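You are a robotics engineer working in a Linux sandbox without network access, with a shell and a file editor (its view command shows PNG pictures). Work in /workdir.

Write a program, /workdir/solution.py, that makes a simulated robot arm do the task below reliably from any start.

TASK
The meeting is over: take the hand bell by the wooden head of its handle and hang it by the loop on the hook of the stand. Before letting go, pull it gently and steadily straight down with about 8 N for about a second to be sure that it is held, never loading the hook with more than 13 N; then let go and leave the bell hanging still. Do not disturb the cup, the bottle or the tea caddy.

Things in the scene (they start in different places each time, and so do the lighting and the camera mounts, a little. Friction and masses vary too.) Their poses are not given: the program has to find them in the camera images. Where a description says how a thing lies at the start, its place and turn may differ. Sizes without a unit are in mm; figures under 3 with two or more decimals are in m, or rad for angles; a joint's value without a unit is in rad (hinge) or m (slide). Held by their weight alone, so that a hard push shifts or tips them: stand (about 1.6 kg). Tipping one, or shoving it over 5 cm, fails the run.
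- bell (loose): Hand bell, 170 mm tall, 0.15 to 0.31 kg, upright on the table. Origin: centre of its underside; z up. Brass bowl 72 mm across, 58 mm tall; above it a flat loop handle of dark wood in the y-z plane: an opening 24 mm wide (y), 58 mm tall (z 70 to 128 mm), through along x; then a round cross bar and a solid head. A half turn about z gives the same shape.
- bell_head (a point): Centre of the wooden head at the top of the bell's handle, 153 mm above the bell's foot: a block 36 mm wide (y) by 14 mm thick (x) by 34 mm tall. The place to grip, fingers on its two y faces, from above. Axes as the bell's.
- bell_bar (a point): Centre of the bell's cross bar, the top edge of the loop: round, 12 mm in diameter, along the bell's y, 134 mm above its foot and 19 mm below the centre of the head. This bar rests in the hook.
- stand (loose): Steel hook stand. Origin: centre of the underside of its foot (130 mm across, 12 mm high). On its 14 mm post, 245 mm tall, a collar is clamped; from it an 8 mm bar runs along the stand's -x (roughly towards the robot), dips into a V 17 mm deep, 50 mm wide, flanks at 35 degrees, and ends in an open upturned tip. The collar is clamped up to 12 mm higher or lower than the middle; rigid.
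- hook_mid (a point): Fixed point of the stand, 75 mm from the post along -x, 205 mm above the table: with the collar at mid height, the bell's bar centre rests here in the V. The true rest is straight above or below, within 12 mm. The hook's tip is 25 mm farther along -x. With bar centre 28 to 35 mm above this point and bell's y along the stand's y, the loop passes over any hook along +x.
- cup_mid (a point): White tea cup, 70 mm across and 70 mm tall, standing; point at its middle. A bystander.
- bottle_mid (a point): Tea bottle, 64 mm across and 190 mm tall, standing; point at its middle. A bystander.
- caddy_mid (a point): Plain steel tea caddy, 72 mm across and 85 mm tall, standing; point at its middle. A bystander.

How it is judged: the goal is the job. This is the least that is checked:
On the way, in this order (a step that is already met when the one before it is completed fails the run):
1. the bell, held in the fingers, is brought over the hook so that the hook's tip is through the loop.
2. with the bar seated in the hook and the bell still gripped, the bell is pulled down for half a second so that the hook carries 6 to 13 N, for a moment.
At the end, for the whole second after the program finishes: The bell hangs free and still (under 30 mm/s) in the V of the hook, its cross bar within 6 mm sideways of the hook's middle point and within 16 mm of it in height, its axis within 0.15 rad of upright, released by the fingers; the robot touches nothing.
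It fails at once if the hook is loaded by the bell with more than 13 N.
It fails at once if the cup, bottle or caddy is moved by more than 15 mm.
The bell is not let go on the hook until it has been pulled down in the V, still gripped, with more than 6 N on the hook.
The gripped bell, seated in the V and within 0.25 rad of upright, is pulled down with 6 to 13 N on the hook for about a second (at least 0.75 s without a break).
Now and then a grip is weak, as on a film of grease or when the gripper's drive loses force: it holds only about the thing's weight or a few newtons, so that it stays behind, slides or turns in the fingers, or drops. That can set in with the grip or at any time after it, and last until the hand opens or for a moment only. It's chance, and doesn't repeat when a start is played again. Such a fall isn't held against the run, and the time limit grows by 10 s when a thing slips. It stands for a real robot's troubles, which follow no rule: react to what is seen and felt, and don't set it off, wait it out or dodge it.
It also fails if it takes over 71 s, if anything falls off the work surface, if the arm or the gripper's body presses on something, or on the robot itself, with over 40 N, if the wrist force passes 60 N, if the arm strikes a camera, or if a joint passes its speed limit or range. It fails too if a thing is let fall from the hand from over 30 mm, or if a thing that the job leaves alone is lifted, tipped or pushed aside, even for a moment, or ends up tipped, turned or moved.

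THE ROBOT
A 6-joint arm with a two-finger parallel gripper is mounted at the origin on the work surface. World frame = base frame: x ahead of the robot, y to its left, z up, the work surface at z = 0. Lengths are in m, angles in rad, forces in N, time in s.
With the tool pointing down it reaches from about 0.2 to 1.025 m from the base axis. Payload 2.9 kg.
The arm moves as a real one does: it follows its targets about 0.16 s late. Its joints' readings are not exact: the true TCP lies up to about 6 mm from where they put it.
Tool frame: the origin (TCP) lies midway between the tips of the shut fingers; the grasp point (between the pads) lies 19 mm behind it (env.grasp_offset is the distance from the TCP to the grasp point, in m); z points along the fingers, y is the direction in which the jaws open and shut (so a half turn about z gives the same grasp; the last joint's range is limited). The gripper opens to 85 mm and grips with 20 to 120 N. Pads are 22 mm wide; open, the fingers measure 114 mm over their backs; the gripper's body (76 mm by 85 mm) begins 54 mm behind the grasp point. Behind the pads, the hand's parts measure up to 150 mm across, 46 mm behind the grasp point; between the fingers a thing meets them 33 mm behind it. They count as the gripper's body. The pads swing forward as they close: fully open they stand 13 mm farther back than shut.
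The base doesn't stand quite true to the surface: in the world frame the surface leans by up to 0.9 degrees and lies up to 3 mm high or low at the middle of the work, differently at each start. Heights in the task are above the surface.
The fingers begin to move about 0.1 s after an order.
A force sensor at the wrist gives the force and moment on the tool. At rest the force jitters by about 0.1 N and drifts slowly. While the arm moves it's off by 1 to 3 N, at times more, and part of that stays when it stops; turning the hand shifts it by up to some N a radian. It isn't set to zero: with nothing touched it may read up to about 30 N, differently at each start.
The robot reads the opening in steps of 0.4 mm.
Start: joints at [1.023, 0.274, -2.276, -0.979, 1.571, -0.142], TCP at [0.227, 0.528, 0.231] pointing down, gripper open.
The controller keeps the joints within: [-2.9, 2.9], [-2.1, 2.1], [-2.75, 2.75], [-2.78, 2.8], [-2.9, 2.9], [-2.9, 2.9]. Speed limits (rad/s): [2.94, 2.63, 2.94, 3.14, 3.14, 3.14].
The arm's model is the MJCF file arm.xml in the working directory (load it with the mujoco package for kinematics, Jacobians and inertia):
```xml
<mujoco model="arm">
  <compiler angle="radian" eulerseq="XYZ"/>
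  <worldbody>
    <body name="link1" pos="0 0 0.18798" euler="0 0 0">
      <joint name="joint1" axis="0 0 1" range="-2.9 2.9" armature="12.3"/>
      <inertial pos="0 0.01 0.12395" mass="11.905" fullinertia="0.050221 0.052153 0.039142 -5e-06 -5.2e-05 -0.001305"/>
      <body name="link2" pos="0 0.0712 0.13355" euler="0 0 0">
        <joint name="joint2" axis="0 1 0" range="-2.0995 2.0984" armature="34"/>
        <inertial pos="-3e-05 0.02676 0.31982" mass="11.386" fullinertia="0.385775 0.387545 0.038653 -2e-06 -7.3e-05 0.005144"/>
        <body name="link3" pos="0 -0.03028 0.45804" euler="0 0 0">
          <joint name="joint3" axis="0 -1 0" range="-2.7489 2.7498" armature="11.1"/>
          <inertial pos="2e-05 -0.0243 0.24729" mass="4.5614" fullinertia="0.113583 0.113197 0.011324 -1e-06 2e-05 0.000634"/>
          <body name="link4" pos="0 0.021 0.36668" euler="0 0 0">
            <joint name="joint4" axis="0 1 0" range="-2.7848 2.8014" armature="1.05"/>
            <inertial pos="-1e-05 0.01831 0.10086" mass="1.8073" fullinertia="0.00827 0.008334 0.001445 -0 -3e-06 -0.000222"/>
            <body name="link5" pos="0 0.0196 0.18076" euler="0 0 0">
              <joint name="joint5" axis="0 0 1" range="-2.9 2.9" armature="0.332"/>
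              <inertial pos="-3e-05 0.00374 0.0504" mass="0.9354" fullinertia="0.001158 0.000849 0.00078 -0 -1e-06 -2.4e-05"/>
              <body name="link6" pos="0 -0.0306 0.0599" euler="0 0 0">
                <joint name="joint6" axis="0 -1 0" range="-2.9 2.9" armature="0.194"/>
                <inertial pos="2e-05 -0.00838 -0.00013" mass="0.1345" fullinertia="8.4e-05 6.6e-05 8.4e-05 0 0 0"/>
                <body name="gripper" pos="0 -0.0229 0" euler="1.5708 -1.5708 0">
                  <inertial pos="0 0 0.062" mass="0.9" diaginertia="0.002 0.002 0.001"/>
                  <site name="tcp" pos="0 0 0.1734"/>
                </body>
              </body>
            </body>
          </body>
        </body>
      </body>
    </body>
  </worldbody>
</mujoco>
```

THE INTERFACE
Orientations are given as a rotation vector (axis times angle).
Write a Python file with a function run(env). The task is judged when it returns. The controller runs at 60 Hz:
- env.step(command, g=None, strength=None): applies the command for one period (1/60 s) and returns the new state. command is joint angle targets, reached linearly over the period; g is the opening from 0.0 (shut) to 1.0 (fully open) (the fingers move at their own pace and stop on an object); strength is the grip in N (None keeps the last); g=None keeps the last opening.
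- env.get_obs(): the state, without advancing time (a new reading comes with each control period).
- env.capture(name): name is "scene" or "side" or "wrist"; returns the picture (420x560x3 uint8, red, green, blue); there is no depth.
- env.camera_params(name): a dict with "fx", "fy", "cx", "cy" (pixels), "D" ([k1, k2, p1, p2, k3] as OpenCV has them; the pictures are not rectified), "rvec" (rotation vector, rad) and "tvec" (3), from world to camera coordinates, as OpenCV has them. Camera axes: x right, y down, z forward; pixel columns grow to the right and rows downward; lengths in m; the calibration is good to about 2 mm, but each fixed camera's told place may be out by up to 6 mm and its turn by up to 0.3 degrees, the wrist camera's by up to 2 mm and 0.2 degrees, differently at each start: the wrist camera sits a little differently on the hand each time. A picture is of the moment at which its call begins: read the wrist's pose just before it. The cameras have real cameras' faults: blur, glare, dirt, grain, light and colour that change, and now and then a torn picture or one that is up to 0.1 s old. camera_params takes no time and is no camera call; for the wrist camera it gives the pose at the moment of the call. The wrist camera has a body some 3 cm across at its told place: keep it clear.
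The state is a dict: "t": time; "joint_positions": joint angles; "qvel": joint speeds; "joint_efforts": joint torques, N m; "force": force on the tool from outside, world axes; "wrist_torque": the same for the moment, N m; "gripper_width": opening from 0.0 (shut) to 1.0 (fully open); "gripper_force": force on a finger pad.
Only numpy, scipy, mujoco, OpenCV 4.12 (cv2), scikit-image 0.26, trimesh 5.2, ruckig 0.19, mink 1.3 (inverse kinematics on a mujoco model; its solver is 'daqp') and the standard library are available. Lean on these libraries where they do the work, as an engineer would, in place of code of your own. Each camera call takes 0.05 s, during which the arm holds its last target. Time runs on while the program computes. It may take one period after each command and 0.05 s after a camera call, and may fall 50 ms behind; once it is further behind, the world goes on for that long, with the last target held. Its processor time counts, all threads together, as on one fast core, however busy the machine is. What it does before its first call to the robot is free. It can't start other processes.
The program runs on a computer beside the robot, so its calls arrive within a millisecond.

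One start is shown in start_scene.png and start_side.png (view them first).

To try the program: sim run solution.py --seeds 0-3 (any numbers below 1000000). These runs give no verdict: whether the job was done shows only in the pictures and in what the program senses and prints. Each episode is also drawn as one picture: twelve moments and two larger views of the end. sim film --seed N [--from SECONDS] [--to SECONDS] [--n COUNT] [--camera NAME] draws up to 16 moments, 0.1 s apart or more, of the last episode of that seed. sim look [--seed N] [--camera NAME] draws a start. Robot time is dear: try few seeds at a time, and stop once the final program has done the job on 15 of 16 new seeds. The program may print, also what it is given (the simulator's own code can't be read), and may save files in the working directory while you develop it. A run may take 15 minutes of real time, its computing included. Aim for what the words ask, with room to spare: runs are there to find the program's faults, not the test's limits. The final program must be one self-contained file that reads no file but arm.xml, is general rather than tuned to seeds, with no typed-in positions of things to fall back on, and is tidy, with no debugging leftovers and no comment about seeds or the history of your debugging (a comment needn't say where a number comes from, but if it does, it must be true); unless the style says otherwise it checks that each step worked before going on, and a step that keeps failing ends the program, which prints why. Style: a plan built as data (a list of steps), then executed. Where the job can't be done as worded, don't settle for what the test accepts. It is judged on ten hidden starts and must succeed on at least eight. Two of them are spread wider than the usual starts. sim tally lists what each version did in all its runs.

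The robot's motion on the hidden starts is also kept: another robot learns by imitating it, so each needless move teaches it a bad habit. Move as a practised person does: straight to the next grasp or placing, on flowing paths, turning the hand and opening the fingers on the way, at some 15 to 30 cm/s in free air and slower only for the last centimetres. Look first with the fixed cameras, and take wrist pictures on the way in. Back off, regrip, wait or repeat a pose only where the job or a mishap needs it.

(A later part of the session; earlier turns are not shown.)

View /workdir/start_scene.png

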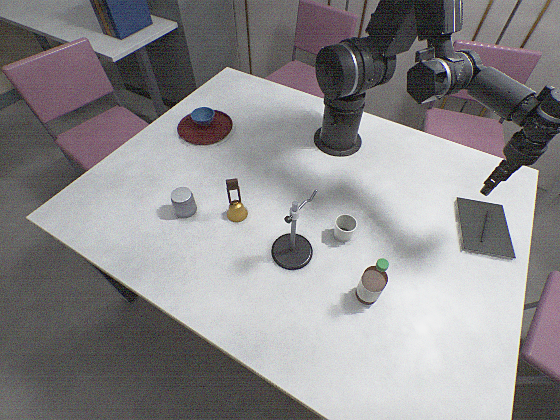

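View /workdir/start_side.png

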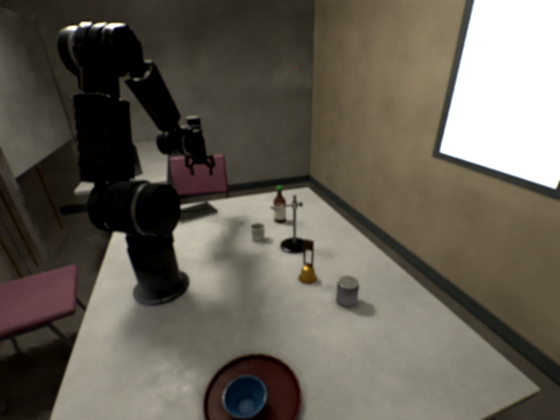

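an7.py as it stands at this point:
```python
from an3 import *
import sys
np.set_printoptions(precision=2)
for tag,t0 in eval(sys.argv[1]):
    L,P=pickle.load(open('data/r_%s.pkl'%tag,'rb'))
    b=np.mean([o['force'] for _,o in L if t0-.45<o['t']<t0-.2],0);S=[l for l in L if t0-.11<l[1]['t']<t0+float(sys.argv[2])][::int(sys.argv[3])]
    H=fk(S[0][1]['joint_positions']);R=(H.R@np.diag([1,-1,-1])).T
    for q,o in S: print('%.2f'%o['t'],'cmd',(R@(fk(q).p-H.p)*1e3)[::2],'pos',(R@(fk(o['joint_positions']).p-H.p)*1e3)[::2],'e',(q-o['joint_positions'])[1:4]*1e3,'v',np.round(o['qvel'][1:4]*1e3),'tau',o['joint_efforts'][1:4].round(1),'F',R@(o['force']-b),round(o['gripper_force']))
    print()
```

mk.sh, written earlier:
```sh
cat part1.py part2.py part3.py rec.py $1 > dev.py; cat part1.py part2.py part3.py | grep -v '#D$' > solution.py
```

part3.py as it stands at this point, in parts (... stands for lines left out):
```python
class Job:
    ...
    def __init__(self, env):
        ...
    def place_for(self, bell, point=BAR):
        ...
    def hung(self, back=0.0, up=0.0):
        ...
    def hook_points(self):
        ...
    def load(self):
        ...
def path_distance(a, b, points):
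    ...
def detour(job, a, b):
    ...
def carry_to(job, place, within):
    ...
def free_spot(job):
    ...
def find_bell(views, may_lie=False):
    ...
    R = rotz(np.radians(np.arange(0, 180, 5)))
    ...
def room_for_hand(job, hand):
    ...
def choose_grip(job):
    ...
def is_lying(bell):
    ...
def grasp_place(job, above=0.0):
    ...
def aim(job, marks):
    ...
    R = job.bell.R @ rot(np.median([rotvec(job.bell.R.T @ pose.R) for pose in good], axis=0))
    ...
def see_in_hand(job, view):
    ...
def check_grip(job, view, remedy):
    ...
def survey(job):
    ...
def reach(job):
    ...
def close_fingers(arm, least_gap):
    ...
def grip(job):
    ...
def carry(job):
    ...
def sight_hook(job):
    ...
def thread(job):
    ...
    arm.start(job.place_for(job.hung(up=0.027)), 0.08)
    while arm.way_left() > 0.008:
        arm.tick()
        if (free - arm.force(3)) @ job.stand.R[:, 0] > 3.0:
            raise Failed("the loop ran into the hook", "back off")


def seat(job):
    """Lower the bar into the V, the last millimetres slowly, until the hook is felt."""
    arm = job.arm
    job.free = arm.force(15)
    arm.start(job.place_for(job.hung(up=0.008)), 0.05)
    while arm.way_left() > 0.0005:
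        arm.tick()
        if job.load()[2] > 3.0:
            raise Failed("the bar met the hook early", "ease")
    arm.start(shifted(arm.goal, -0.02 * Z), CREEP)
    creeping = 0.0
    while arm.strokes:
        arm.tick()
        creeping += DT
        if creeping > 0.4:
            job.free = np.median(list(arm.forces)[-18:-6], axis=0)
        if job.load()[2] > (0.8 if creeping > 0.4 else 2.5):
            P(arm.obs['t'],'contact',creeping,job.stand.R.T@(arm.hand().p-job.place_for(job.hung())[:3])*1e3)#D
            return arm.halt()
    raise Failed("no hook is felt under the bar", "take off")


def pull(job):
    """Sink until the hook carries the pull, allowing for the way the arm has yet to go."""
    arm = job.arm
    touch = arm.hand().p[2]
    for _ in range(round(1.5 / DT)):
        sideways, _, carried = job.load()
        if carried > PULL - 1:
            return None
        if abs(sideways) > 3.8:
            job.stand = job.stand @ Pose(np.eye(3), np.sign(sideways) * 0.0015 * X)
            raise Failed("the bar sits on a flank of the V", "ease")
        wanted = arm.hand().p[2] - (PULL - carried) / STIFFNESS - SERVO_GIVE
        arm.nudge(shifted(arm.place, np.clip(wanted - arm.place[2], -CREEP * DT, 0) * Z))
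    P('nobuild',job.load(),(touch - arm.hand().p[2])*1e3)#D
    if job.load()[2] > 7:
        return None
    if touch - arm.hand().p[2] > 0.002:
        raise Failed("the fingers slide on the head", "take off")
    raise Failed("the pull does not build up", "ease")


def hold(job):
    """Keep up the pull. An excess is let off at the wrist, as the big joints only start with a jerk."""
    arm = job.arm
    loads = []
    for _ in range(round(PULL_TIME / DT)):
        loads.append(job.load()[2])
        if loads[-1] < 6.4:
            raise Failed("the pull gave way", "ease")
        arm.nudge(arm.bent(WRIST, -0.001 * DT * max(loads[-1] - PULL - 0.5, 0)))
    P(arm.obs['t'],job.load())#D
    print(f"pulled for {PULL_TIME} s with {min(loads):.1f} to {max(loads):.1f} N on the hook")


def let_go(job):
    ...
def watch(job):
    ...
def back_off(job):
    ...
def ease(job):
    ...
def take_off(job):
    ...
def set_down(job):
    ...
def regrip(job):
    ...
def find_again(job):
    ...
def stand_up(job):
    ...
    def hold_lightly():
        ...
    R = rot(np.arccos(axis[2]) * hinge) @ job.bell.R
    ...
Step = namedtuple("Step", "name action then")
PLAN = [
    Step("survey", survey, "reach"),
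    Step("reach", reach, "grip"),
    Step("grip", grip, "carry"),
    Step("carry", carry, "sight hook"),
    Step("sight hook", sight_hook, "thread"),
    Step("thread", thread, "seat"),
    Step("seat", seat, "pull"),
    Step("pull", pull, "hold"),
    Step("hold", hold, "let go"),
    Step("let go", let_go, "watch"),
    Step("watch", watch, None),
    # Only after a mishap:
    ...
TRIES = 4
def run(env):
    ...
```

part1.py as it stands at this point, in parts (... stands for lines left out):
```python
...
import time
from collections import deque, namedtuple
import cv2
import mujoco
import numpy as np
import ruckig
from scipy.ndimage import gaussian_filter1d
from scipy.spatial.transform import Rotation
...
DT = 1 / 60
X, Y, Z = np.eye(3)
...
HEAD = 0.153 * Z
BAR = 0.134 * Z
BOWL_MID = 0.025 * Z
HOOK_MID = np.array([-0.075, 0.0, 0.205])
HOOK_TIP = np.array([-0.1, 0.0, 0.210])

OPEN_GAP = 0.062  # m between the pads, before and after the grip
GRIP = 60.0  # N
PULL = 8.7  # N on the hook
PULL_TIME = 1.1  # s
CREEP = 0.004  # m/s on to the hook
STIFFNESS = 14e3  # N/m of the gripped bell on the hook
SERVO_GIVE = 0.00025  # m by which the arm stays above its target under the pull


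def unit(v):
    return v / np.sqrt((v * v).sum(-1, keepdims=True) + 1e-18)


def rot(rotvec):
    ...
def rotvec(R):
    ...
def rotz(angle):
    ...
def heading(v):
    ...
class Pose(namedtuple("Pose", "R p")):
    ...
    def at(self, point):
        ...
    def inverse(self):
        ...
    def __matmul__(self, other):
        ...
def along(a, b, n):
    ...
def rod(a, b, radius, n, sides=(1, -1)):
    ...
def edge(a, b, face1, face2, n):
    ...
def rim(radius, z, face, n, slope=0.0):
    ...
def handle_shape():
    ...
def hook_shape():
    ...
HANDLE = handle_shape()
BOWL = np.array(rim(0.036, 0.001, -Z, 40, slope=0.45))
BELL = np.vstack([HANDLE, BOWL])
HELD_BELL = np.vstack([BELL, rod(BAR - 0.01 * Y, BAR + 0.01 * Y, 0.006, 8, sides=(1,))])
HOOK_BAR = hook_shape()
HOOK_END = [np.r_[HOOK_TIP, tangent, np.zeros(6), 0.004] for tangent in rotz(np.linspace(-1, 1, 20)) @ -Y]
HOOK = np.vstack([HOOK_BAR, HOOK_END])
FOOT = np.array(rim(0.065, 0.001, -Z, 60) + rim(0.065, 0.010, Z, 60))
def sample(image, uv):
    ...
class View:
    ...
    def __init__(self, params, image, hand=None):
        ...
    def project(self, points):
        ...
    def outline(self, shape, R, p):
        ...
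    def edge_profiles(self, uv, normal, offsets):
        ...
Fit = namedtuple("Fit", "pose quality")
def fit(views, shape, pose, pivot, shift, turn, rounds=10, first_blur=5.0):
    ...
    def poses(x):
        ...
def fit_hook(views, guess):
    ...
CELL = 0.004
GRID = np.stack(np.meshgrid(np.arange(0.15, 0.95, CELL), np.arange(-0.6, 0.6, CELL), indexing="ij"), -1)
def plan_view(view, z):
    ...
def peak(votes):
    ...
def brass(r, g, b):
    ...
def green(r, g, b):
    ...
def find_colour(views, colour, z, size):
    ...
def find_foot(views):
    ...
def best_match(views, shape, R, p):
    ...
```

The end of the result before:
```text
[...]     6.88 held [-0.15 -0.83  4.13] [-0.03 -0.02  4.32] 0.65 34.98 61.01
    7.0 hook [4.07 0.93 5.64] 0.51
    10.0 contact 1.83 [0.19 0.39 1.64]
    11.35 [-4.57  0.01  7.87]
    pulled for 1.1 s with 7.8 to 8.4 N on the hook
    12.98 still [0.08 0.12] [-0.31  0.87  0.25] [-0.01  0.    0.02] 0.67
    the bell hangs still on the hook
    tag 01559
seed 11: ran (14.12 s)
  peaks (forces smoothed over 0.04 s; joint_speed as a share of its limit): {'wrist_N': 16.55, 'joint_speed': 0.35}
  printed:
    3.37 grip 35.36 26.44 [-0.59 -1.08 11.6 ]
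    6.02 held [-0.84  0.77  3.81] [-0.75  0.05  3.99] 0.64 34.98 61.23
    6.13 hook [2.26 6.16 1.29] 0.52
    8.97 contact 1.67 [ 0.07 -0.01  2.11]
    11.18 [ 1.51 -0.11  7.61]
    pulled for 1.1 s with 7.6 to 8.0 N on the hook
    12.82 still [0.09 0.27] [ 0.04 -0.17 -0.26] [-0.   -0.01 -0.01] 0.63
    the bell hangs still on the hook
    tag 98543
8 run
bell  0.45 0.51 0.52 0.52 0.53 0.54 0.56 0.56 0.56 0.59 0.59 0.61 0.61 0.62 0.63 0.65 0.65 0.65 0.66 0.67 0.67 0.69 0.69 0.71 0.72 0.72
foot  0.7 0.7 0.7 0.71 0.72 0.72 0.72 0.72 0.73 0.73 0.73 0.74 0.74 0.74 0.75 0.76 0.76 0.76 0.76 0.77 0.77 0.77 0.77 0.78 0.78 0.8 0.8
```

```bash
cd /workdir; python - <<'E'
s=open('part3.py').read()
def rep(a,b,new):
    global s
    i=s.index(a);j=s.index(b,i) if b else len(s);s=s[:i]+new+s[j:]
rep('def seat','def hold','''def seat(job):
    """Lower the bar into the V, the last millimetres slowly, until the hook is felt."""
    arm = job.arm
    job.free = arm.force(15)
    arm.start(job.place_for(job.hung(SHORT_OF_VEE, 0.008)), 0.05)
    while arm.way_left() > 0.0005:
        arm.tick()
        if job.load()[2] > 3.5:
            raise Failed("the bar met the hook early", "ease")
    arm.start(shifted(arm.goal, -0.02 * Z), CREEP)
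    creeping = 0.0
    while arm.strokes:
        arm.tick()
        creeping += DT
        if creeping > 0.6:
            job.free = np.median(list(arm.forces)[-40:-20], axis=0)
        if job.load()[2] > (1.6 if creeping > 0.6 else 2.5):
            P(arm.obs['t'],'contact',creeping,job.stand.R.T@(arm.hand().p-job.place_for(job.hung())[:3])*1e3)#D
            return arm.halt()
    raise Failed("no hook is felt under the bar", "take off")


def pull(job):
    """Follow the flank to the bottom of the V and sink until the hook carries the pull.

    Only shoulder and wrist are used, each turning on the way it already turns: a joint
    that stops or reverses sticks, and starts again with a jerk.
    """
    arm = job.arm
    touch = arm.hand().p[2]
    joints = [SHOULDER, WRIST]
    outward = unit(arm.hand().p * [1, 1, 0])
    to_joints = np.linalg.inv(np.array([outward, Z]) @ arm.jacobian(arm.q)[:3, joints])
    for _ in range(round(1.5 / DT)):
        sideways, _, carried = job.load()
        if carried > PULL - 1 and sideways < 1.5:
            return None
        if abs(sideways) > 4.0:
            job.stand = job.stand @ Pose(np.eye(3), np.sign(sideways) * 0.001 * X)
            raise Failed("the bar sits on a flank of the V", "ease")
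        wanted = arm.hand().p[2] - (PULL - carried) / STIFFNESS - SERVO_GIVE
        step = [YIELD * max(sideways, 0) * DT, np.clip(wanted - arm.place[2], -CREEP * DT, 0)]
        arm.nudge(arm.bent(joints, to_joints @ step))
    P('nobuild',job.load(),(touch - arm.hand().p[2])*1e3)#D
    if job.load()[2] > 7:
        return None
    if touch - arm.hand().p[2] > 0.002:
        raise Failed("the fingers slide on the head", "take off")
    raise Failed("the pull does not build up", "ease")


''')
open('part3.py','w').write(s)
s=open('part2.py').read()
rep('    def bent','    def wait','''    def bent(self, joints, angles):
        """The place reached by turning only these joints."""
        q = self.q.copy()
        q[joints] += angles
        return place_of(self.forward(q))

''')
open('part2.py','w').write(s)
s=open('part1.py').read()
s=s.replace('''SERVO_GIVE = 0.00025  # m by which the arm stays above its target under the pull
''','''SERVO_GIVE = 0.00032  # m by which the arm stays above its target under the pull
SHORT_OF_VEE = 0.0006  # m: the bar lands on the near flank, from where it can be steered
YIELD = 0.0006  # m/s of that steering for each N of sideways force
''')
open('part1.py','w').write(s)
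E
cat > t_seat.py <<'E'
CASES=[(.0006,.0006),(.0006,.001),(.0012,.0006),(.0012,.001),(.002,.001),(0,.001)]
def trial(job):
    global SHORT_OF_VEE,YIELD
    arm=job.arm
    for SHORT_OF_VEE,YIELD in CASES:
        print('case',SHORT_OF_VEE,YIELD);st=job.stand
        seat(job);n=len(arm.env.L)
        try: pull(job);print('build',round((len(arm.env.L)-n)/60,2));hold(job)
        except Failed as f: print(f)
        job.stand=st;k=len(arm.env.L)-n
        if (SHORT_OF_VEE,YIELD)!=CASES[-1]:ease(job)
        F=np.array([job.stand.R.T@(o['force']-job.free) for _,o in arm.env.L[n:]])
        print(' x',F[:k:8,0].round(1));print(' z',F[:k:8,2].round(1),'easemax',F[k-1:].max(0).round(1))
PLAN[6]=Step('seat',trial,'let go')
E
sh mk.sh t_seat.py; sim run dev.py --seeds 10-11 | grep -v -E ' (foot|bell|held) \[|drawn|survey|find \['
```

```text
seed 10: ran (42.23 s, 0.06 s of it while the program computed)
  peaks (forces smoothed over 0.04 s; joint_speed as a share of its limit): {'wrist_N': 17.12, 'joint_speed': 0.39}
  printed:
    3.65 grip 36.12 19.46 [-0.83  0.37  9.89]
    7.03 hook [4.07 0.93 5.64] 0.51
    case 0.0006 0.0006
    10.1 contact 1.9 [-0.65  0.39  1.15]
    build 0.27
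    11.47 [-1.44  0.03  7.42]
    pulled for 1.1 s with 7.5 to 8.0 N on the hook
     x [ 0.6 -0.6 -1.4 -1.6 -1.6 -1.5 -1.6 -1.5 -1.6 -1.5 -1.4]
     z [3.3 6.1 7.9 7.9 7.8 7.8 7.8 7.7 7.7 7.5 7.4] easemax [0.4 0.5 7.5]
    case 0.0006 0.001
    14.9 contact 1.97 [-0.51 -0.22  0.93]
    nobuild [-2.82 -0.15  7.56] 0.45
    build 1.5
    17.5 [-2.75 -0.13  7.24]
    pulled for 1.1 s with 7.2 to 7.6 N on the hook
     x [-0.7 -2.3 -2.9 -2.8 -2.9 -2.9 -2.9 -2.8 -2.9 -2.9 -2.8 -2.8 -2.8 -2.8 -2.9 -2.7 -2.8 -2.8 -2.8 -2.7]
     z [2.2 6.1 7.5 7.4 7.5 7.4 7.4 7.4 7.4 7.4 7.5 7.6 7.5 7.4 7.3 7.2 7.3 7.2 7.4 7.2] easemax [0.7 0.1 7.3]
    case 0.0012 0.0006
    21.05 contact 2.08 [-0.91 -0.12  0.67]
    build 0.9
    23.05 [-0.   -0.03  7.38]
    pulled for 1.1 s with 7.3 to 7.7 N on the hook
     x [ 0.5  0.1  0.3  0.6  0.5  0.1 -0.2 -0.2 -0.2 -0.  -0.1 -0.1 -0.   0.1 -0. ]
     z [2.2 5.6 6.8 7.3 7.3 7.4 7.6 7.6 7.5 7.5 7.4 7.6 7.5 7.4 7.4] easemax [0.8 0.6 7.4]
    case 0.0012 0.001
    26.57 contact 2.03 [-1.02 -0.1   0.8 ]
    nobuild [-0.39 -0.01  7.1 ] 0.62
    build 1.5
    29.17 [ 0.01 -0.04  6.87]
    pulled for 1.1 s with 6.9 to 7.1 N on the hook
     x [ 0.8  0.5 -0.5 -0.6 -0.6 -0.6 -0.6 -0.6 -0.5 -0.5 -0.4 -0.4 -0.3 -0.3 -0.3 -0.3 -0.1 -0.   0.   0. ]
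     z [1.9 4.5 6.5 7.5 7.5 7.4 7.3 7.3 7.3 7.3 7.2 7.2 7.1 6.9 7.  7.  6.9 7.  7.  6.9] easemax [0.6 0.3 6.9]
    case 0.002 0.001
    32.57 contact 1.92 [-1.87  0.47  1.26]
    build 0.73
    34.4 [-1.57  0.8   9.3 ]
    pulled for 1.1 s with 7.8 to 10.3 N on the hook
     x [ 0.6  1.1  1.5  2.   1.9  1.9 -0.4 -1.6 -1.6 -1.5 -1.6 -1.6 -1.6 -1.6]
     z [ 2.   3.8  4.8  5.7  6.4  7.   9.4 10.4 10.   9.8  9.5  9.5  9.4  9.3] easemax [0.6 0.9 9.4]
    case 0 0.001
    37.85 contact 1.97 [ 0.05 -0.11  0.92]
    build 0.28
    39.23 [-3.65 -0.02  7.33]
    pulled for 1.1 s with 7.3 to 7.7 N on the hook
     x [-1.3 -3.1 -3.8 -3.8 -3.8 -3.7 -3.7 -3.8 -3.7 -3.7 -3.8]
     z [2.6 6.2 7.7 7.6 7.6 7.5 7.4 7.4 7.3 7.4 7.3] easemax [-3.6 -0.1  7.3]
    40.87 still [0.36 0.16] [-0.25  0.08  0.36] [ 0.   -0.    0.01] 0.67
    the bell hangs still on the hook
    tag 01559
seed 11: ran (38.66 s, 0.07 s of it while the program computed)
  peaks (forces smoothed over 0.04 s; joint_speed as a share of its limit): {'wrist_N': 16.55, 'joint_speed': 0.35}
  printed:
    3.37 grip 35.36 26.44 [-0.59 -1.08 11.6 ]
    6.17 hook [2.26 6.16 1.29] 0.52
    case 0.0006 0.0006
    8.98 contact 1.65 [-0.33 -0.16  2.27]
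    build 0.62
    10.7 [ 0.15 -0.43  9.11]
    pulled for 1.1 s with 8.6 to 9.9 N on the hook
     x [ 0.8  1.6  2.1  2.4  1.9  0.9  0.1 -0.1 -0.  -0.   0.   0.1  0.2]
     z [2.  4.2 5.4 6.5 8.1 9.1 9.9 9.7 9.4 9.4 9.2 9.1 9.1] easemax [0.3 0.4 9.1]
    case 0.0006 0.001
    13.98 contact 1.8 [-0.36 -0.19  1.65]
    build 0.4
    15.48 [-0.7  -0.84  8.93]
    pulled for 1.1 s with 7.8 to 9.7 N on the hook
     x [ 1.   2.   1.7  0.3 -0.5 -0.8 -0.9 -0.8 -0.8 -0.8 -0.7 -0.7]
     z [2.  4.3 6.  8.5 9.6 9.6 9.4 9.3 9.2 9.1 9.1 9. ] easemax [0.5 0.5 9.1]
    case 0.0012 0.0006
    18.68 contact 1.7 [-1.06  0.04  2.06]
    build 0.88
    20.67 [ 1.12 -2.05  8.95]
    pulled for 1.1 s with 8.9 to 10.6 N on the hook
     x [0.9 1.6 2.1 2.4 2.7 2.8 1.9 0.7 0.3 0.2 0.1 0.7 1.1 1.1 1.1]
     z [ 2.   4.4  5.5  6.3  7.3  7.7  8.7 10.  10.4 10.1  9.8  9.5  9.1  9.   9. ] easemax [1.2 0.4 9. ]
    case 0.0012 0.001
    23.9 contact 1.73 [-1.17  0.29  1.91]
    build 0.63
    25.63 [-1.08 -0.85  9.19]
    pulled for 1.1 s with 8.1 to 10.7 N on the hook
     x [ 0.7  1.6  2.1  2.1  2.2  0.6 -0.9 -1.1 -1.1 -1.1 -1.  -1.1 -1.1]
     z [ 2.   4.1  4.7  5.7  6.9  9.  10.7 10.2 10.   9.6  9.4  9.4  9.3] easemax [0.3 0.2 9.2]
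    case 0.002 0.001
    28.82 contact 1.68 [-1.92  0.15  2.1 ]
    build 0.95
    30.87 [-2.11 -0.86  9.44]
    pulled for 1.1 s with 8.8 to 12.1 N on the hook
     x [ 0.7  1.9  2.1  2.5  2.4  2.6  2.8  1.2 -1.  -1.8 -1.9 -2.1 -2.  -2.  -2.1 -2. ]
     z [ 1.9  4.   4.9  5.9  6.6  7.1  7.4  9.1 12.  11.9 11.1 10.6 10.2 10.   9.7  9.5] easemax [0.4 0.2 9.4]
    case 0 0.001
    34.38 contact 2.02 [ 0.17 -0.25  0.72]
    build 0.17
    35.65 [-3.8  -0.73  8.77]
    pulled for 1.1 s with 7.9 to 9.4 N on the hook
     x [-1.1 -2.9 -4.1 -3.9 -3.9 -3.9 -3.9 -3.8 -3.8 -3.8]
     z [2.7 7.7 9.5 9.2 9.1 9.  9.  8.9 8.8 8.8] easemax [-3.8 -0.7  8.7]
    37.28 still [0.09 0.27] [ 0.1  -0.41 -0.32] [-0.   -0.01 -0.01] 0.63
    the bell hangs still on the hook
    tag 98543
2 run
```

```bash
cd /workdir; python - <<'E'
s=open('part1.py').read()
s=s.replace("SERVO_GIVE = 0.00032  # m by which the arm stays above its target under the pull","SHOULDER_STIFFNESS = 7000.0  # N m/rad: under the pull the arm stays a little above its target")
s=s.replace("SHORT_OF_VEE = 0.0006","SHORT_OF_VEE = 0.0008").replace("YIELD = 0.0006","YIELD = 0.0006")
open('part1.py','w').write(s)
s=open('part3.py').read()
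s=s.replace('''        wanted = arm.hand().p[2] - (PULL - carried) / STIFFNESS - SERVO_GIVE
''','''        goal = PULL - 0.6 * np.clip(sideways, 0, 3)  # less while still on the flank
        wanted = arm.hand().p[2] - (goal - carried) / STIFFNESS - goal * give
''')
s=s.replace('''    to_joints =''','''    give = arm.place[:2] @ arm.place[:2] / SHOULDER_STIFFNESS
    to_joints =''')
open('part3.py','w').write(s)
E
cat > t_drop.py <<'E'
ST={'at':None}
def FAULT(e,g,st):
    if ST['at'] is not None and e.L[-1][1]['t']>ST['at']:
        if e.L[-1][1]['t']>ST['at']+.35: ST['at']=None
        return .5,st
    return g,st
def arm_fault(i,delay):
    s=PLAN[i];done=[]
    def f(job):
        if not done: done.append(1);ST['at']=job.arm.obs['t']+delay;print('inject',s.name,ST['at'])
        return s.action(job)
    PLAN[i]=s._replace(action=f)
arm_fault(3,1.0);arm_fault(6,2.0)
_g=grip
def g2(job):
    f=job.arm.force(5);r=_g(job)
    if r: ease(job);print('hook regrip max',np.max([o['force']-f for _,o in job.arm.env.L[-110:]],0));return 'seat'
PLAN[2]=PLAN[2]._replace(action=g2)
E
sh mk.sh t_drop.py; sim run dev.py --seeds 12-14 | grep -v -E ' (foot) \[|drawn|survey'
```

```text
seed 12: stopped at 11.61 s: the arm or the gripper's body pressed on something with over 40 N (gripper body on caddy_c1) (11.61 s)
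  peaks (forces smoothed over 0.04 s; joint_speed as a share of its limit): {'wrist_N': 38.7, 'joint_speed': 0.58}
  printed:
    find [ 562. -264.    0.] 0.87 0.82 [0. 0. 1.] [0. 0. 1.]
    3.67 bell [-0.56 -2.49  3.01] [0.   0.05 0.11] 0.61
    3.85 bell [-0.02 -7.23  5.93] [-0.01  0.01 -0.01] 0.64
    4.03 bell [ 1.49 -7.5   2.87] [-0.01  0.02  0.  ] 0.66
    5.15 grip 38.02 19.83 [0.4  0.82 3.13]
    inject carry 6.15
    6.8 s, carry: the bell slipped out of the fingers
    find [ 534. -244.    0.] 0.89 0.57 [ 0.05 -0.98 -0.17] [-0.99  0.   -0.17]
    find [ 538. -244.    0.] 0.89 0.68 [ 0.1  -0.98 -0.17] [-0.99  0.   -0.17]
    find [ 542. -244.    0.] 0.89 0.69 [ 0.05 -0.98 -0.17] [-0.99  0.   -0.17]
    10.52 bell [ 5.49 -6.33 10.05] [-0.02  0.03  0.01] 0.68
    10.7 bell [ 5.43 -6.46  9.32] [-0.02  0.02 -0.01] 0.71
    10.88 bell [ 5.4  -6.5   9.05] [-0.02  0.01 -0.  ] 0.74
seed 13: ran (29.82 s)
  peaks (forces smoothed over 0.04 s; joint_speed as a share of its limit): {'wrist_N': 9.93, 'joint_speed': 0.57}
  printed:
    find [502. 324.   0.] 0.93 0.72 [0. 0. 1.] [0. 0. 1.]
    1.82 bell [2.77 0.48 2.48] [-0.   -0.01 -0.08] 0.57
    2.0 bell [2.87 0.81 3.91] [-0.   -0.01 -0.1 ] 0.58
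    2.18 bell [2.51 0.39 2.82] [-0.   -0.01 -0.1 ] 0.62
    3.3 grip 37.26 19.8 [-0.96 -0.15  3.59]
    inject carry 4.3
    4.9 s, carry: the bell slipped out of the fingers
    find [390. 316.   0.] 0.97 0.65 [-0.7   0.7  -0.11] [-0.    0.99 -0.11]
    find [390. 316.   0.] 0.97 0.64 [-0.7   0.7  -0.11] [-0.    0.99 -0.11]
    8.02 bell [-1.    1.99 11.14] [ 0.04 -0.06 -0.06] 0.65
    8.2 bell [-1.19  2.15 10.48] [ 0.02 -0.06 -0.08] 0.65
    8.38 bell [-2.07  3.55  6.72] [-0.03 -0.05 -0.07] 0.66
    10.5 grip 13.31 26.84 [-0.28 -0.28  1.26]
    10.6 12.52 13.31 26.85 [-3.29 39.27 12.34] 21.54
    10.8 12.93 13.31 26.85 [-3.34 39.34 12.23] 21.54
    11.0 13.35 13.31 26.85 [-3.21 39.4  12.26] 21.54
    11.2 13.71 13.69 18.04 [-3.12 39.29 11.83] 21.54
    11.4 13.81 13.69 6.89 [-3.2  39.52 11.43] 21.74
    11.6 13.8 13.69 5.04 [-3.3  39.23 10.18] 26.51
    11.8 13.78 13.69 4.94 [-3.05 39.75  9.77] 37.31
    12.0 13.76 13.69 4.91 [-2.78 39.23  9.17] 53.27
    12.2 13.74 13.69 4.96 [-3.16 39.66 10.07] 72.93
    12.4 13.72 13.69 4.92 [-3.31 39.46 10.35] 94.22
    12.6 13.7 13.69 5.39 [-3.35 39.93  9.58] 114.78
    12.8 13.7 13.69 5.78 [-2.75 40.41  9.8 ] 132.32
    13.0 13.69 13.69 5.98 [-2.66 39.57  9.63] 145.25
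    13.2 13.69 13.69 6.02 [-3.36 39.01  9.43] 152.99
    13.4 13.69 13.69 5.94 [-3.23 39.31  8.09] 156.09
    13.6 13.69 13.69 5.96 [-3.52 39.5   7.49] 155.92
    13.8 13.69 13.69 5.98 [-3.04 39.25  8.54] 154.24
    14.0 13.69 13.69 5.99 [-2.95 39.59  8.43] 152.64
    15.03 bell [5.11 2.55 0.54] [ 0.   -0.    0.07] 0.63
    15.1 bell [5.12 2.53 0.56] [ 0.   -0.    0.07] 0.63
    find [446. 284.   0.] 0.94 0.74 [0. 0. 1.] [0. 0. 1.]
    find [446. 284.   0.] 0.94 0.74 [0. 0. 1.] [0. 0. 1.]
    18.23 bell [ 2.69 -0.46  2.59] [ 0.   -0.01  0.07] 0.6
    18.42 bell [ 2.72 -0.61  2.38] [ 0.   -0.01  0.07] 0.62
    18.6 bell [ 2.3  -0.74  1.52] [-0.   -0.01  0.07] 0.63
    19.72 grip 37.26 19.77 [-0.66 -0.09  2.5 ]
    22.42 held [0.38 1.15 0.18] [-0.32 -0.01  2.87] 0.64 34.98 59.54
    22.55 hook [ 3.49 -1.97  6.74] 0.5
    inject seat 25.2167
    25.37 contact 1.65 [-0.79 -0.04  2.15]
    26.88 [-5.15 -0.74  9.67]
    pulled for 1.1 s with 8.5 to 12.2 N on the hook
    28.52 still [0.67 0.24] [-0.19  0.01 -2.71] [-0.   -0.01  0.01] 0.62
    the bell hangs still on the hook
    tag 32420
seed 14: ran (30.45 s)
  peaks (forces smoothed over 0.04 s; joint_speed as a share of its limit): {'wrist_N': 10.96, 'joint_speed': 0.51}
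  printed:
    find [ 574. -104.    0.] 0.94 0.63 [0. 0. 1.] [0. 0. 1.]
    3.52 bell [-4.25 -7.86  3.43] [-0.   -0.02 -0.  ] 0.58
    3.72 bell [-4.7  -7.69  2.81] [-0.   -0.02 -0.  ] 0.59
    3.9 bell [-4.77 -7.54  2.76] [-0.   -0.02  0.  ] 0.63
    5.02 grip 36.88 19.69 [-0.06  0.81  3.43]
    inject carry 6.0167
    6.6 s, sight hook: the bell slipped out of the fingers
    find [506.  20.   0.] 0.97 0.58 [ 0.31  0.95 -0.11] [-0.    0.99 -0.11]
    find [506.  20.   0.] 0.97 0.58 [ 0.31  0.95 -0.11] [-0.    0.99 -0.11]
    10.6 bell [-1.86  4.89 -2.64] [-0.    0.01  0.12] 0.59
    10.78 bell [ 3.1   3.93 -3.58] [-0.02  0.01 -0.22] 0.57
    10.97 bell [3.66 4.03 0.38] [ 0.04  0.02 -0.21] 0.6
    13.08 grip 13.69 25.06 [-0.01  0.64  1.12]
    13.2 12.91 13.69 25.05 [11.11  9.34 -3.56] 8.54
    13.4 13.29 13.69 25.05 [11.01  9.22 -3.56] 8.54
    13.6 13.67 13.69 25.05 [11.03  9.31 -3.54] 8.54
    13.8 13.89 13.69 8.25 [11.06  8.91 -4.17] 8.54
    14.0 13.87 14.07 3.74 [11.2   8.87 -4.38] 8.91
    14.2 13.81 14.07 2.51 [10.97  8.44 -5.84] 14.28
    14.4 13.76 14.07 4.29 [10.95  8.81 -6.4 ] 25.74
    14.6 13.74 13.69 5.28 [10.61  8.61 -6.59] 42.37
    14.8 13.73 13.69 5.7 [10.71  8.54 -6.69] 62.65
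    15.0 13.73 13.69 5.91 [10.36  8.44 -5.69] 84.46
    15.2 13.73 13.69 6.0 [10.64  8.89 -5.72] 105.35
    15.4 13.73 13.69 6.05 [10.81  8.52 -6.56] 123.03
    15.6 13.73 13.69 6.08 [10.8   8.53 -6.28] 135.91
    15.8 13.73 13.69 6.35 [10.51  9.71 -7.03] 143.49
    16.0 13.74 13.69 6.22 [10.4   9.8  -7.03] 146.39
    16.2 13.74 13.69 6.22 [11.11  9.99 -7.22] 146.07
    16.4 13.74 13.69 6.2 [10.85  8.48 -7.28] 144.34
    16.6 13.75 13.69 6.19 [10.92  9.19 -7.22] 142.79
    17.62 bell [  5.41 -22.8   10.12] [0.01 0.06 0.25] 0.47
    17.68 bell [  5.47 -24.75  10.81] [-0.01  0.05  0.24] 0.46
    find [502. -76.   0.] 0.83 0.52 [0. 0. 1.] [0. 0. 1.]
    find [502. -72.   0.] 0.82 0.57 [0. 0. 1.] [0. 0. 1.]
    21.17 bell [0.28 6.79 0.44] [-0.01 -0.02  0.07] 0.59
    21.37 bell [0.12 6.77 0.53] [-0.01 -0.02  0.08] 0.61
    21.55 bell [0.12 6.75 0.98] [-0.01 -0.02  0.08] 0.63
    22.67 grip 36.5 18.98 [-1.62  0.46  7.55]
    24.93 held [-0.34  0.68  0.89] [-1.13  0.18  4.09] 0.62 34.98 58.78
    25.07 hook [  6.17 -16.85  -1.96] 0.2
    25.1 s, sight hook: the wrist camera does not find the hook
    26.97 held [-0.01  0.77  0.29] [-1.13  0.18  4.09] 0.63 34.98 58.78
    27.12 hook [  7.4  -13.39  12.57] 0.27
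    27.1 s, sight hook: the wrist camera does not find the hook
    29.02 held [ 0.19  0.94 -0.06] [-1.13  0.18  4.09] 0.62 34.98 58.78
    29.15 hook [  7.39 -15.14  13.56] 0.26
    29.1 s, sight hook: the wrist camera does not find the hook
    giving up: 'sight hook' keeps failing
    tag 60180
3 run
```

```bash
cd /workdir; sim film --seed 12 --from 6.2 --to 11.6 --n 8 --camera wrist; sim film --seed 14 --from 10 --to 25 --n 16 --camera side;  sim film --seed 14 --from 10 --to 25 --n 16 --camera wrist; python an7.py "[('32420',25.37)]" 1.0 2; ls -t pics | head -4
```

```text
picture: /workdir/pics/part_1_12.png
picture: /workdir/pics/part_2_14.png
picture: /workdir/pics/part_3_14.png
25.27 cmd [-0.01 -0.61] pos [0. 0.] e [ 1.83 -0.61 -2.44] v [ 11.  -4. -17.] tau [ 11.4   0.5 -13.5] F [-0.01 -0.08  0.16] 60
25.30 cmd [-0.   -0.74] pos [ 0.02 -0.12] e [ 1.85 -0.65 -2.49] v [ 12.  -5. -16.] tau [ 11.4   0.5 -13.6] F [ 0.14 -0.06  0.16] 60
25.33 cmd [-0.   -0.88] pos [-0.   -0.26] e [ 1.85 -0.6  -2.43] v [ 12.  -4. -16.] tau [ 11.4   0.5 -13.5] F [0.02 0.03 0.1 ] 60
25.37 cmd [-0.   -1.01] pos [ 0.01 -0.38] e [ 1.88 -0.6  -2.42] v [ 11.  -1. -22.] tau [ 11.4   0.5 -13.4] F [-0.13 -0.03  3.04] 0
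25.40 cmd [-0.   -1.14] pos [ 0.11 -0.4 ] e [ 1.83 -0.55 -1.78] v [  9.  -1. -25.] tau [ 12.2  -0.2 -12.7] F [-0.12 -0.12  3.21] 0
25.43 cmd [-0.   -1.16] pos [ 0.2  -0.45] e [ 1.5  -0.51 -1.12] v [ 10.  -1. -17.] tau [ 12.4  -0.6 -12.5] F [ 0.15 -0.25  3.14] 0
25.47 cmd [-0.   -1.21] pos [ 0.26 -0.52] e [ 1.3  -0.49 -0.78] v [10. -2. -9.] tau [ 12.   -0.8 -12.6] F [ 0.22 -0.18  3.08] 0
25.50 cmd [ 0.   -1.32] pos [ 0.26 -0.64] e [ 1.27 -0.48 -0.73] v [ 9. -1. -8.] tau [ 11.6  -0.9 -12.7] F [ 0.13 -0.29  3.1 ] 0
25.53 cmd [ 0.01 -1.44] pos [ 0.22 -0.76] e [ 1.34 -0.38 -0.68] v [ 9. -2. -5.] tau [ 11.8  -0.8 -12.8] F [ 0.13 -0.38  3.06] 0
25.57 cmd [ 0.01 -1.56] pos [ 0.19 -0.89] e [ 1.35 -0.32 -0.69] v [ 7. -2. -6.] tau [ 12.2  -0.7 -12.8] F [ 0.09 -0.24  2.99] 0
25.60 cmd [ 0.01 -1.69] pos [ 0.15 -1.03] e [ 1.42 -0.24 -0.72] v [ 8. -1. -5.] tau [ 12.6  -0.6 -12.8] F [ 0.18 -0.19  2.95] 0
25.63 cmd [ 0.02 -1.83] pos [ 0.11 -1.16] e [ 1.51 -0.15 -0.76] v [ 8. -2. -5.] tau [ 13.   -0.5 -12.7] F [ 0.23 -0.25  3.12] 0
25.67 cmd [ 0.02 -1.93] pos [ 0.1  -1.28] e [ 1.5  -0.12 -0.75] v [ 8. -1. -6.] tau [ 13.2  -0.5 -12.7] F [ 0.16 -0.12  3.04] 0
25.70 cmd [ 0.02 -2.05] pos [ 0.1  -1.37] e [ 1.58 -0.09 -0.75] v [ 9. -1. -6.] tau [ 13.1  -0.6 -12.7] F [ 0.21 -0.09  3.08] 0
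25.73 cmd [ 0.03 -2.17] pos [ 0.1 -1.5] e [ 1.56 -0.08 -0.73] v [ 9. -1. -6.] tau [ 13.   -0.6 -12.7] F [ 0.32 -0.06  3.02] 0
25.77 cmd [ 0.03 -2.28] pos [ 0.15 -1.56] e [ 1.54 -0.15 -0.61] v [  8.   3. -16.] tau [ 13.3  -0.7 -12.2] F [-1.03 -1.05  8.62] 62
25.80 cmd [ 0.03 -2.28] pos [ 0.2  -1.58] e [ 1.28 -0.11 -0.06] v [  7.   0. -11.] tau [ 14.2  -0.8 -11.6] F [-2.   -1.54  8.47] 63
25.83 cmd [ 0.03 -2.28] pos [ 0.21 -1.67] e [ 1.02 -0.09  0.16] v [ 6.  1. -4.] tau [ 14.2  -0.8 -11.7] F [-2.35 -1.18  9.73] 63
25.87 cmd [ 0.04 -2.27] pos [ 0.26 -1.72] e [ 0.82 -0.15  0.29] v [ 6. -1. -5.] tau [ 14.1  -0.8 -11.6] F [-2.66 -1.22 10.97] 63
25.90 cmd [ 0.05 -2.26] pos [ 0.24 -1.78] e [ 0.65 -0.1   0.42] v [ 4. -0. -6.] tau [ 14.3  -0.8 -11.5] F [-3.25 -1.38 11.57] 63
25.93 cmd [ 0.07 -2.24] pos [ 0.25 -1.81] e [ 0.54 -0.09  0.47] v [ 2. -0. -4.] tau [ 14.6  -0.8 -11.4] F [-3.53 -1.42 12.02] 64
25.97 cmd [ 0.09 -2.22] pos [ 0.27 -1.85] e [ 0.4  -0.14  0.41] v [ 0. -1. -2.] tau [ 15.   -0.9 -11.4] F [-3.72 -1.45 12.18] 64
26.00 cmd [ 0.11 -2.2 ] pos [ 0.29 -1.84] e [ 0.4  -0.13  0.42] v [ 1. -0. -2.] tau [ 15.3  -0.9 -11.5] F [-3.96 -1.47 12.19] 64
26.03 cmd [ 0.13 -2.17] pos [ 0.26 -1.86] e [ 0.39 -0.08  0.33] v [-0. -1. -2.] tau [ 15.6  -0.9 -11.6] F [-4.04 -1.47 12.07] 64
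26.07 cmd [ 0.15 -2.15] pos [ 0.29 -1.82] e [ 0.43 -0.11  0.26] v [ 0.  0. -1.] tau [ 15.7  -0.8 -11.6] F [-4.16 -1.55 11.93] 64
26.10 cmd [ 0.17 -2.13] pos [ 0.3 -1.8] e [ 0.44 -0.1   0.25] v [ 1. -1. -2.] tau [ 15.8  -0.8 -11.7] F [-4.34 -1.52 11.68] 64
26.13 cmd [ 0.19 -2.11] pos [ 0.29 -1.82] e [ 0.39 -0.07  0.22] v [ 0. -1. -2.] tau [ 15.7  -0.8 -11.8] F [-4.43 -1.51 11.49] 64
26.17 cmd [ 0.21 -2.09] pos [ 0.31 -1.81] e [ 0.39 -0.08  0.16] v [-0.  1. -3.] tau [ 15.6  -0.8 -11.9] F [-4.59 -1.54 11.54] 64
26.20 cmd [ 0.23 -2.07] pos [ 0.31 -1.82] e [ 0.35 -0.09  0.12] v [ 1.  0. -1.] tau [ 15.5  -0.9 -11.9] F [-4.71 -1.58 11.37] 64
26.23 cmd [ 0.24 -2.05] pos [ 0.31 -1.81] e [ 0.36 -0.07  0.1 ] v [-0.  0. -1.] tau [ 15.4  -0.9 -12. ] F [-4.91 -1.58 11.23] 64
26.27 cmd [ 0.26 -2.03] pos [ 0.35 -1.78] e [ 0.38 -0.1   0.07] v [ 1.  0. -1.] tau [ 15.4  -0.9 -12. ] F [-5.08 -1.67 11.19] 64
26.30 cmd [ 0.27 -2.02] pos [ 0.35 -1.77] e [ 0.36 -0.09  0.07] v [ 0. -0. -2.] tau [ 15.3  -0.9 -12.1] F [-5.16 -1.67 11.23] 64
26.33 cmd [ 0.29 -2.  ] pos [ 0.34 -1.78] e [ 0.35 -0.07  0.05] v [-0.  2. -2.] tau [ 15.2  -0.8 -12.1] F [-4.63 -1.21 10.83] 64
26.37 cmd [ 0.3  -1.99] pos [ 0.37 -1.78] e [ 0.29 -0.09  0.08] v [ 0.  0. -3.] tau [ 15.1  -0.9 -12.1] F [-4.74 -1.15 10.5 ] 64

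part_3_14.png
part_2_14.png
part_1_12.png
film_40_14.png
```

View /workdir/pics/part_1_12.png

View /workdir/pics/part_3_14.png

View /workdir/pics/film_40_14.png

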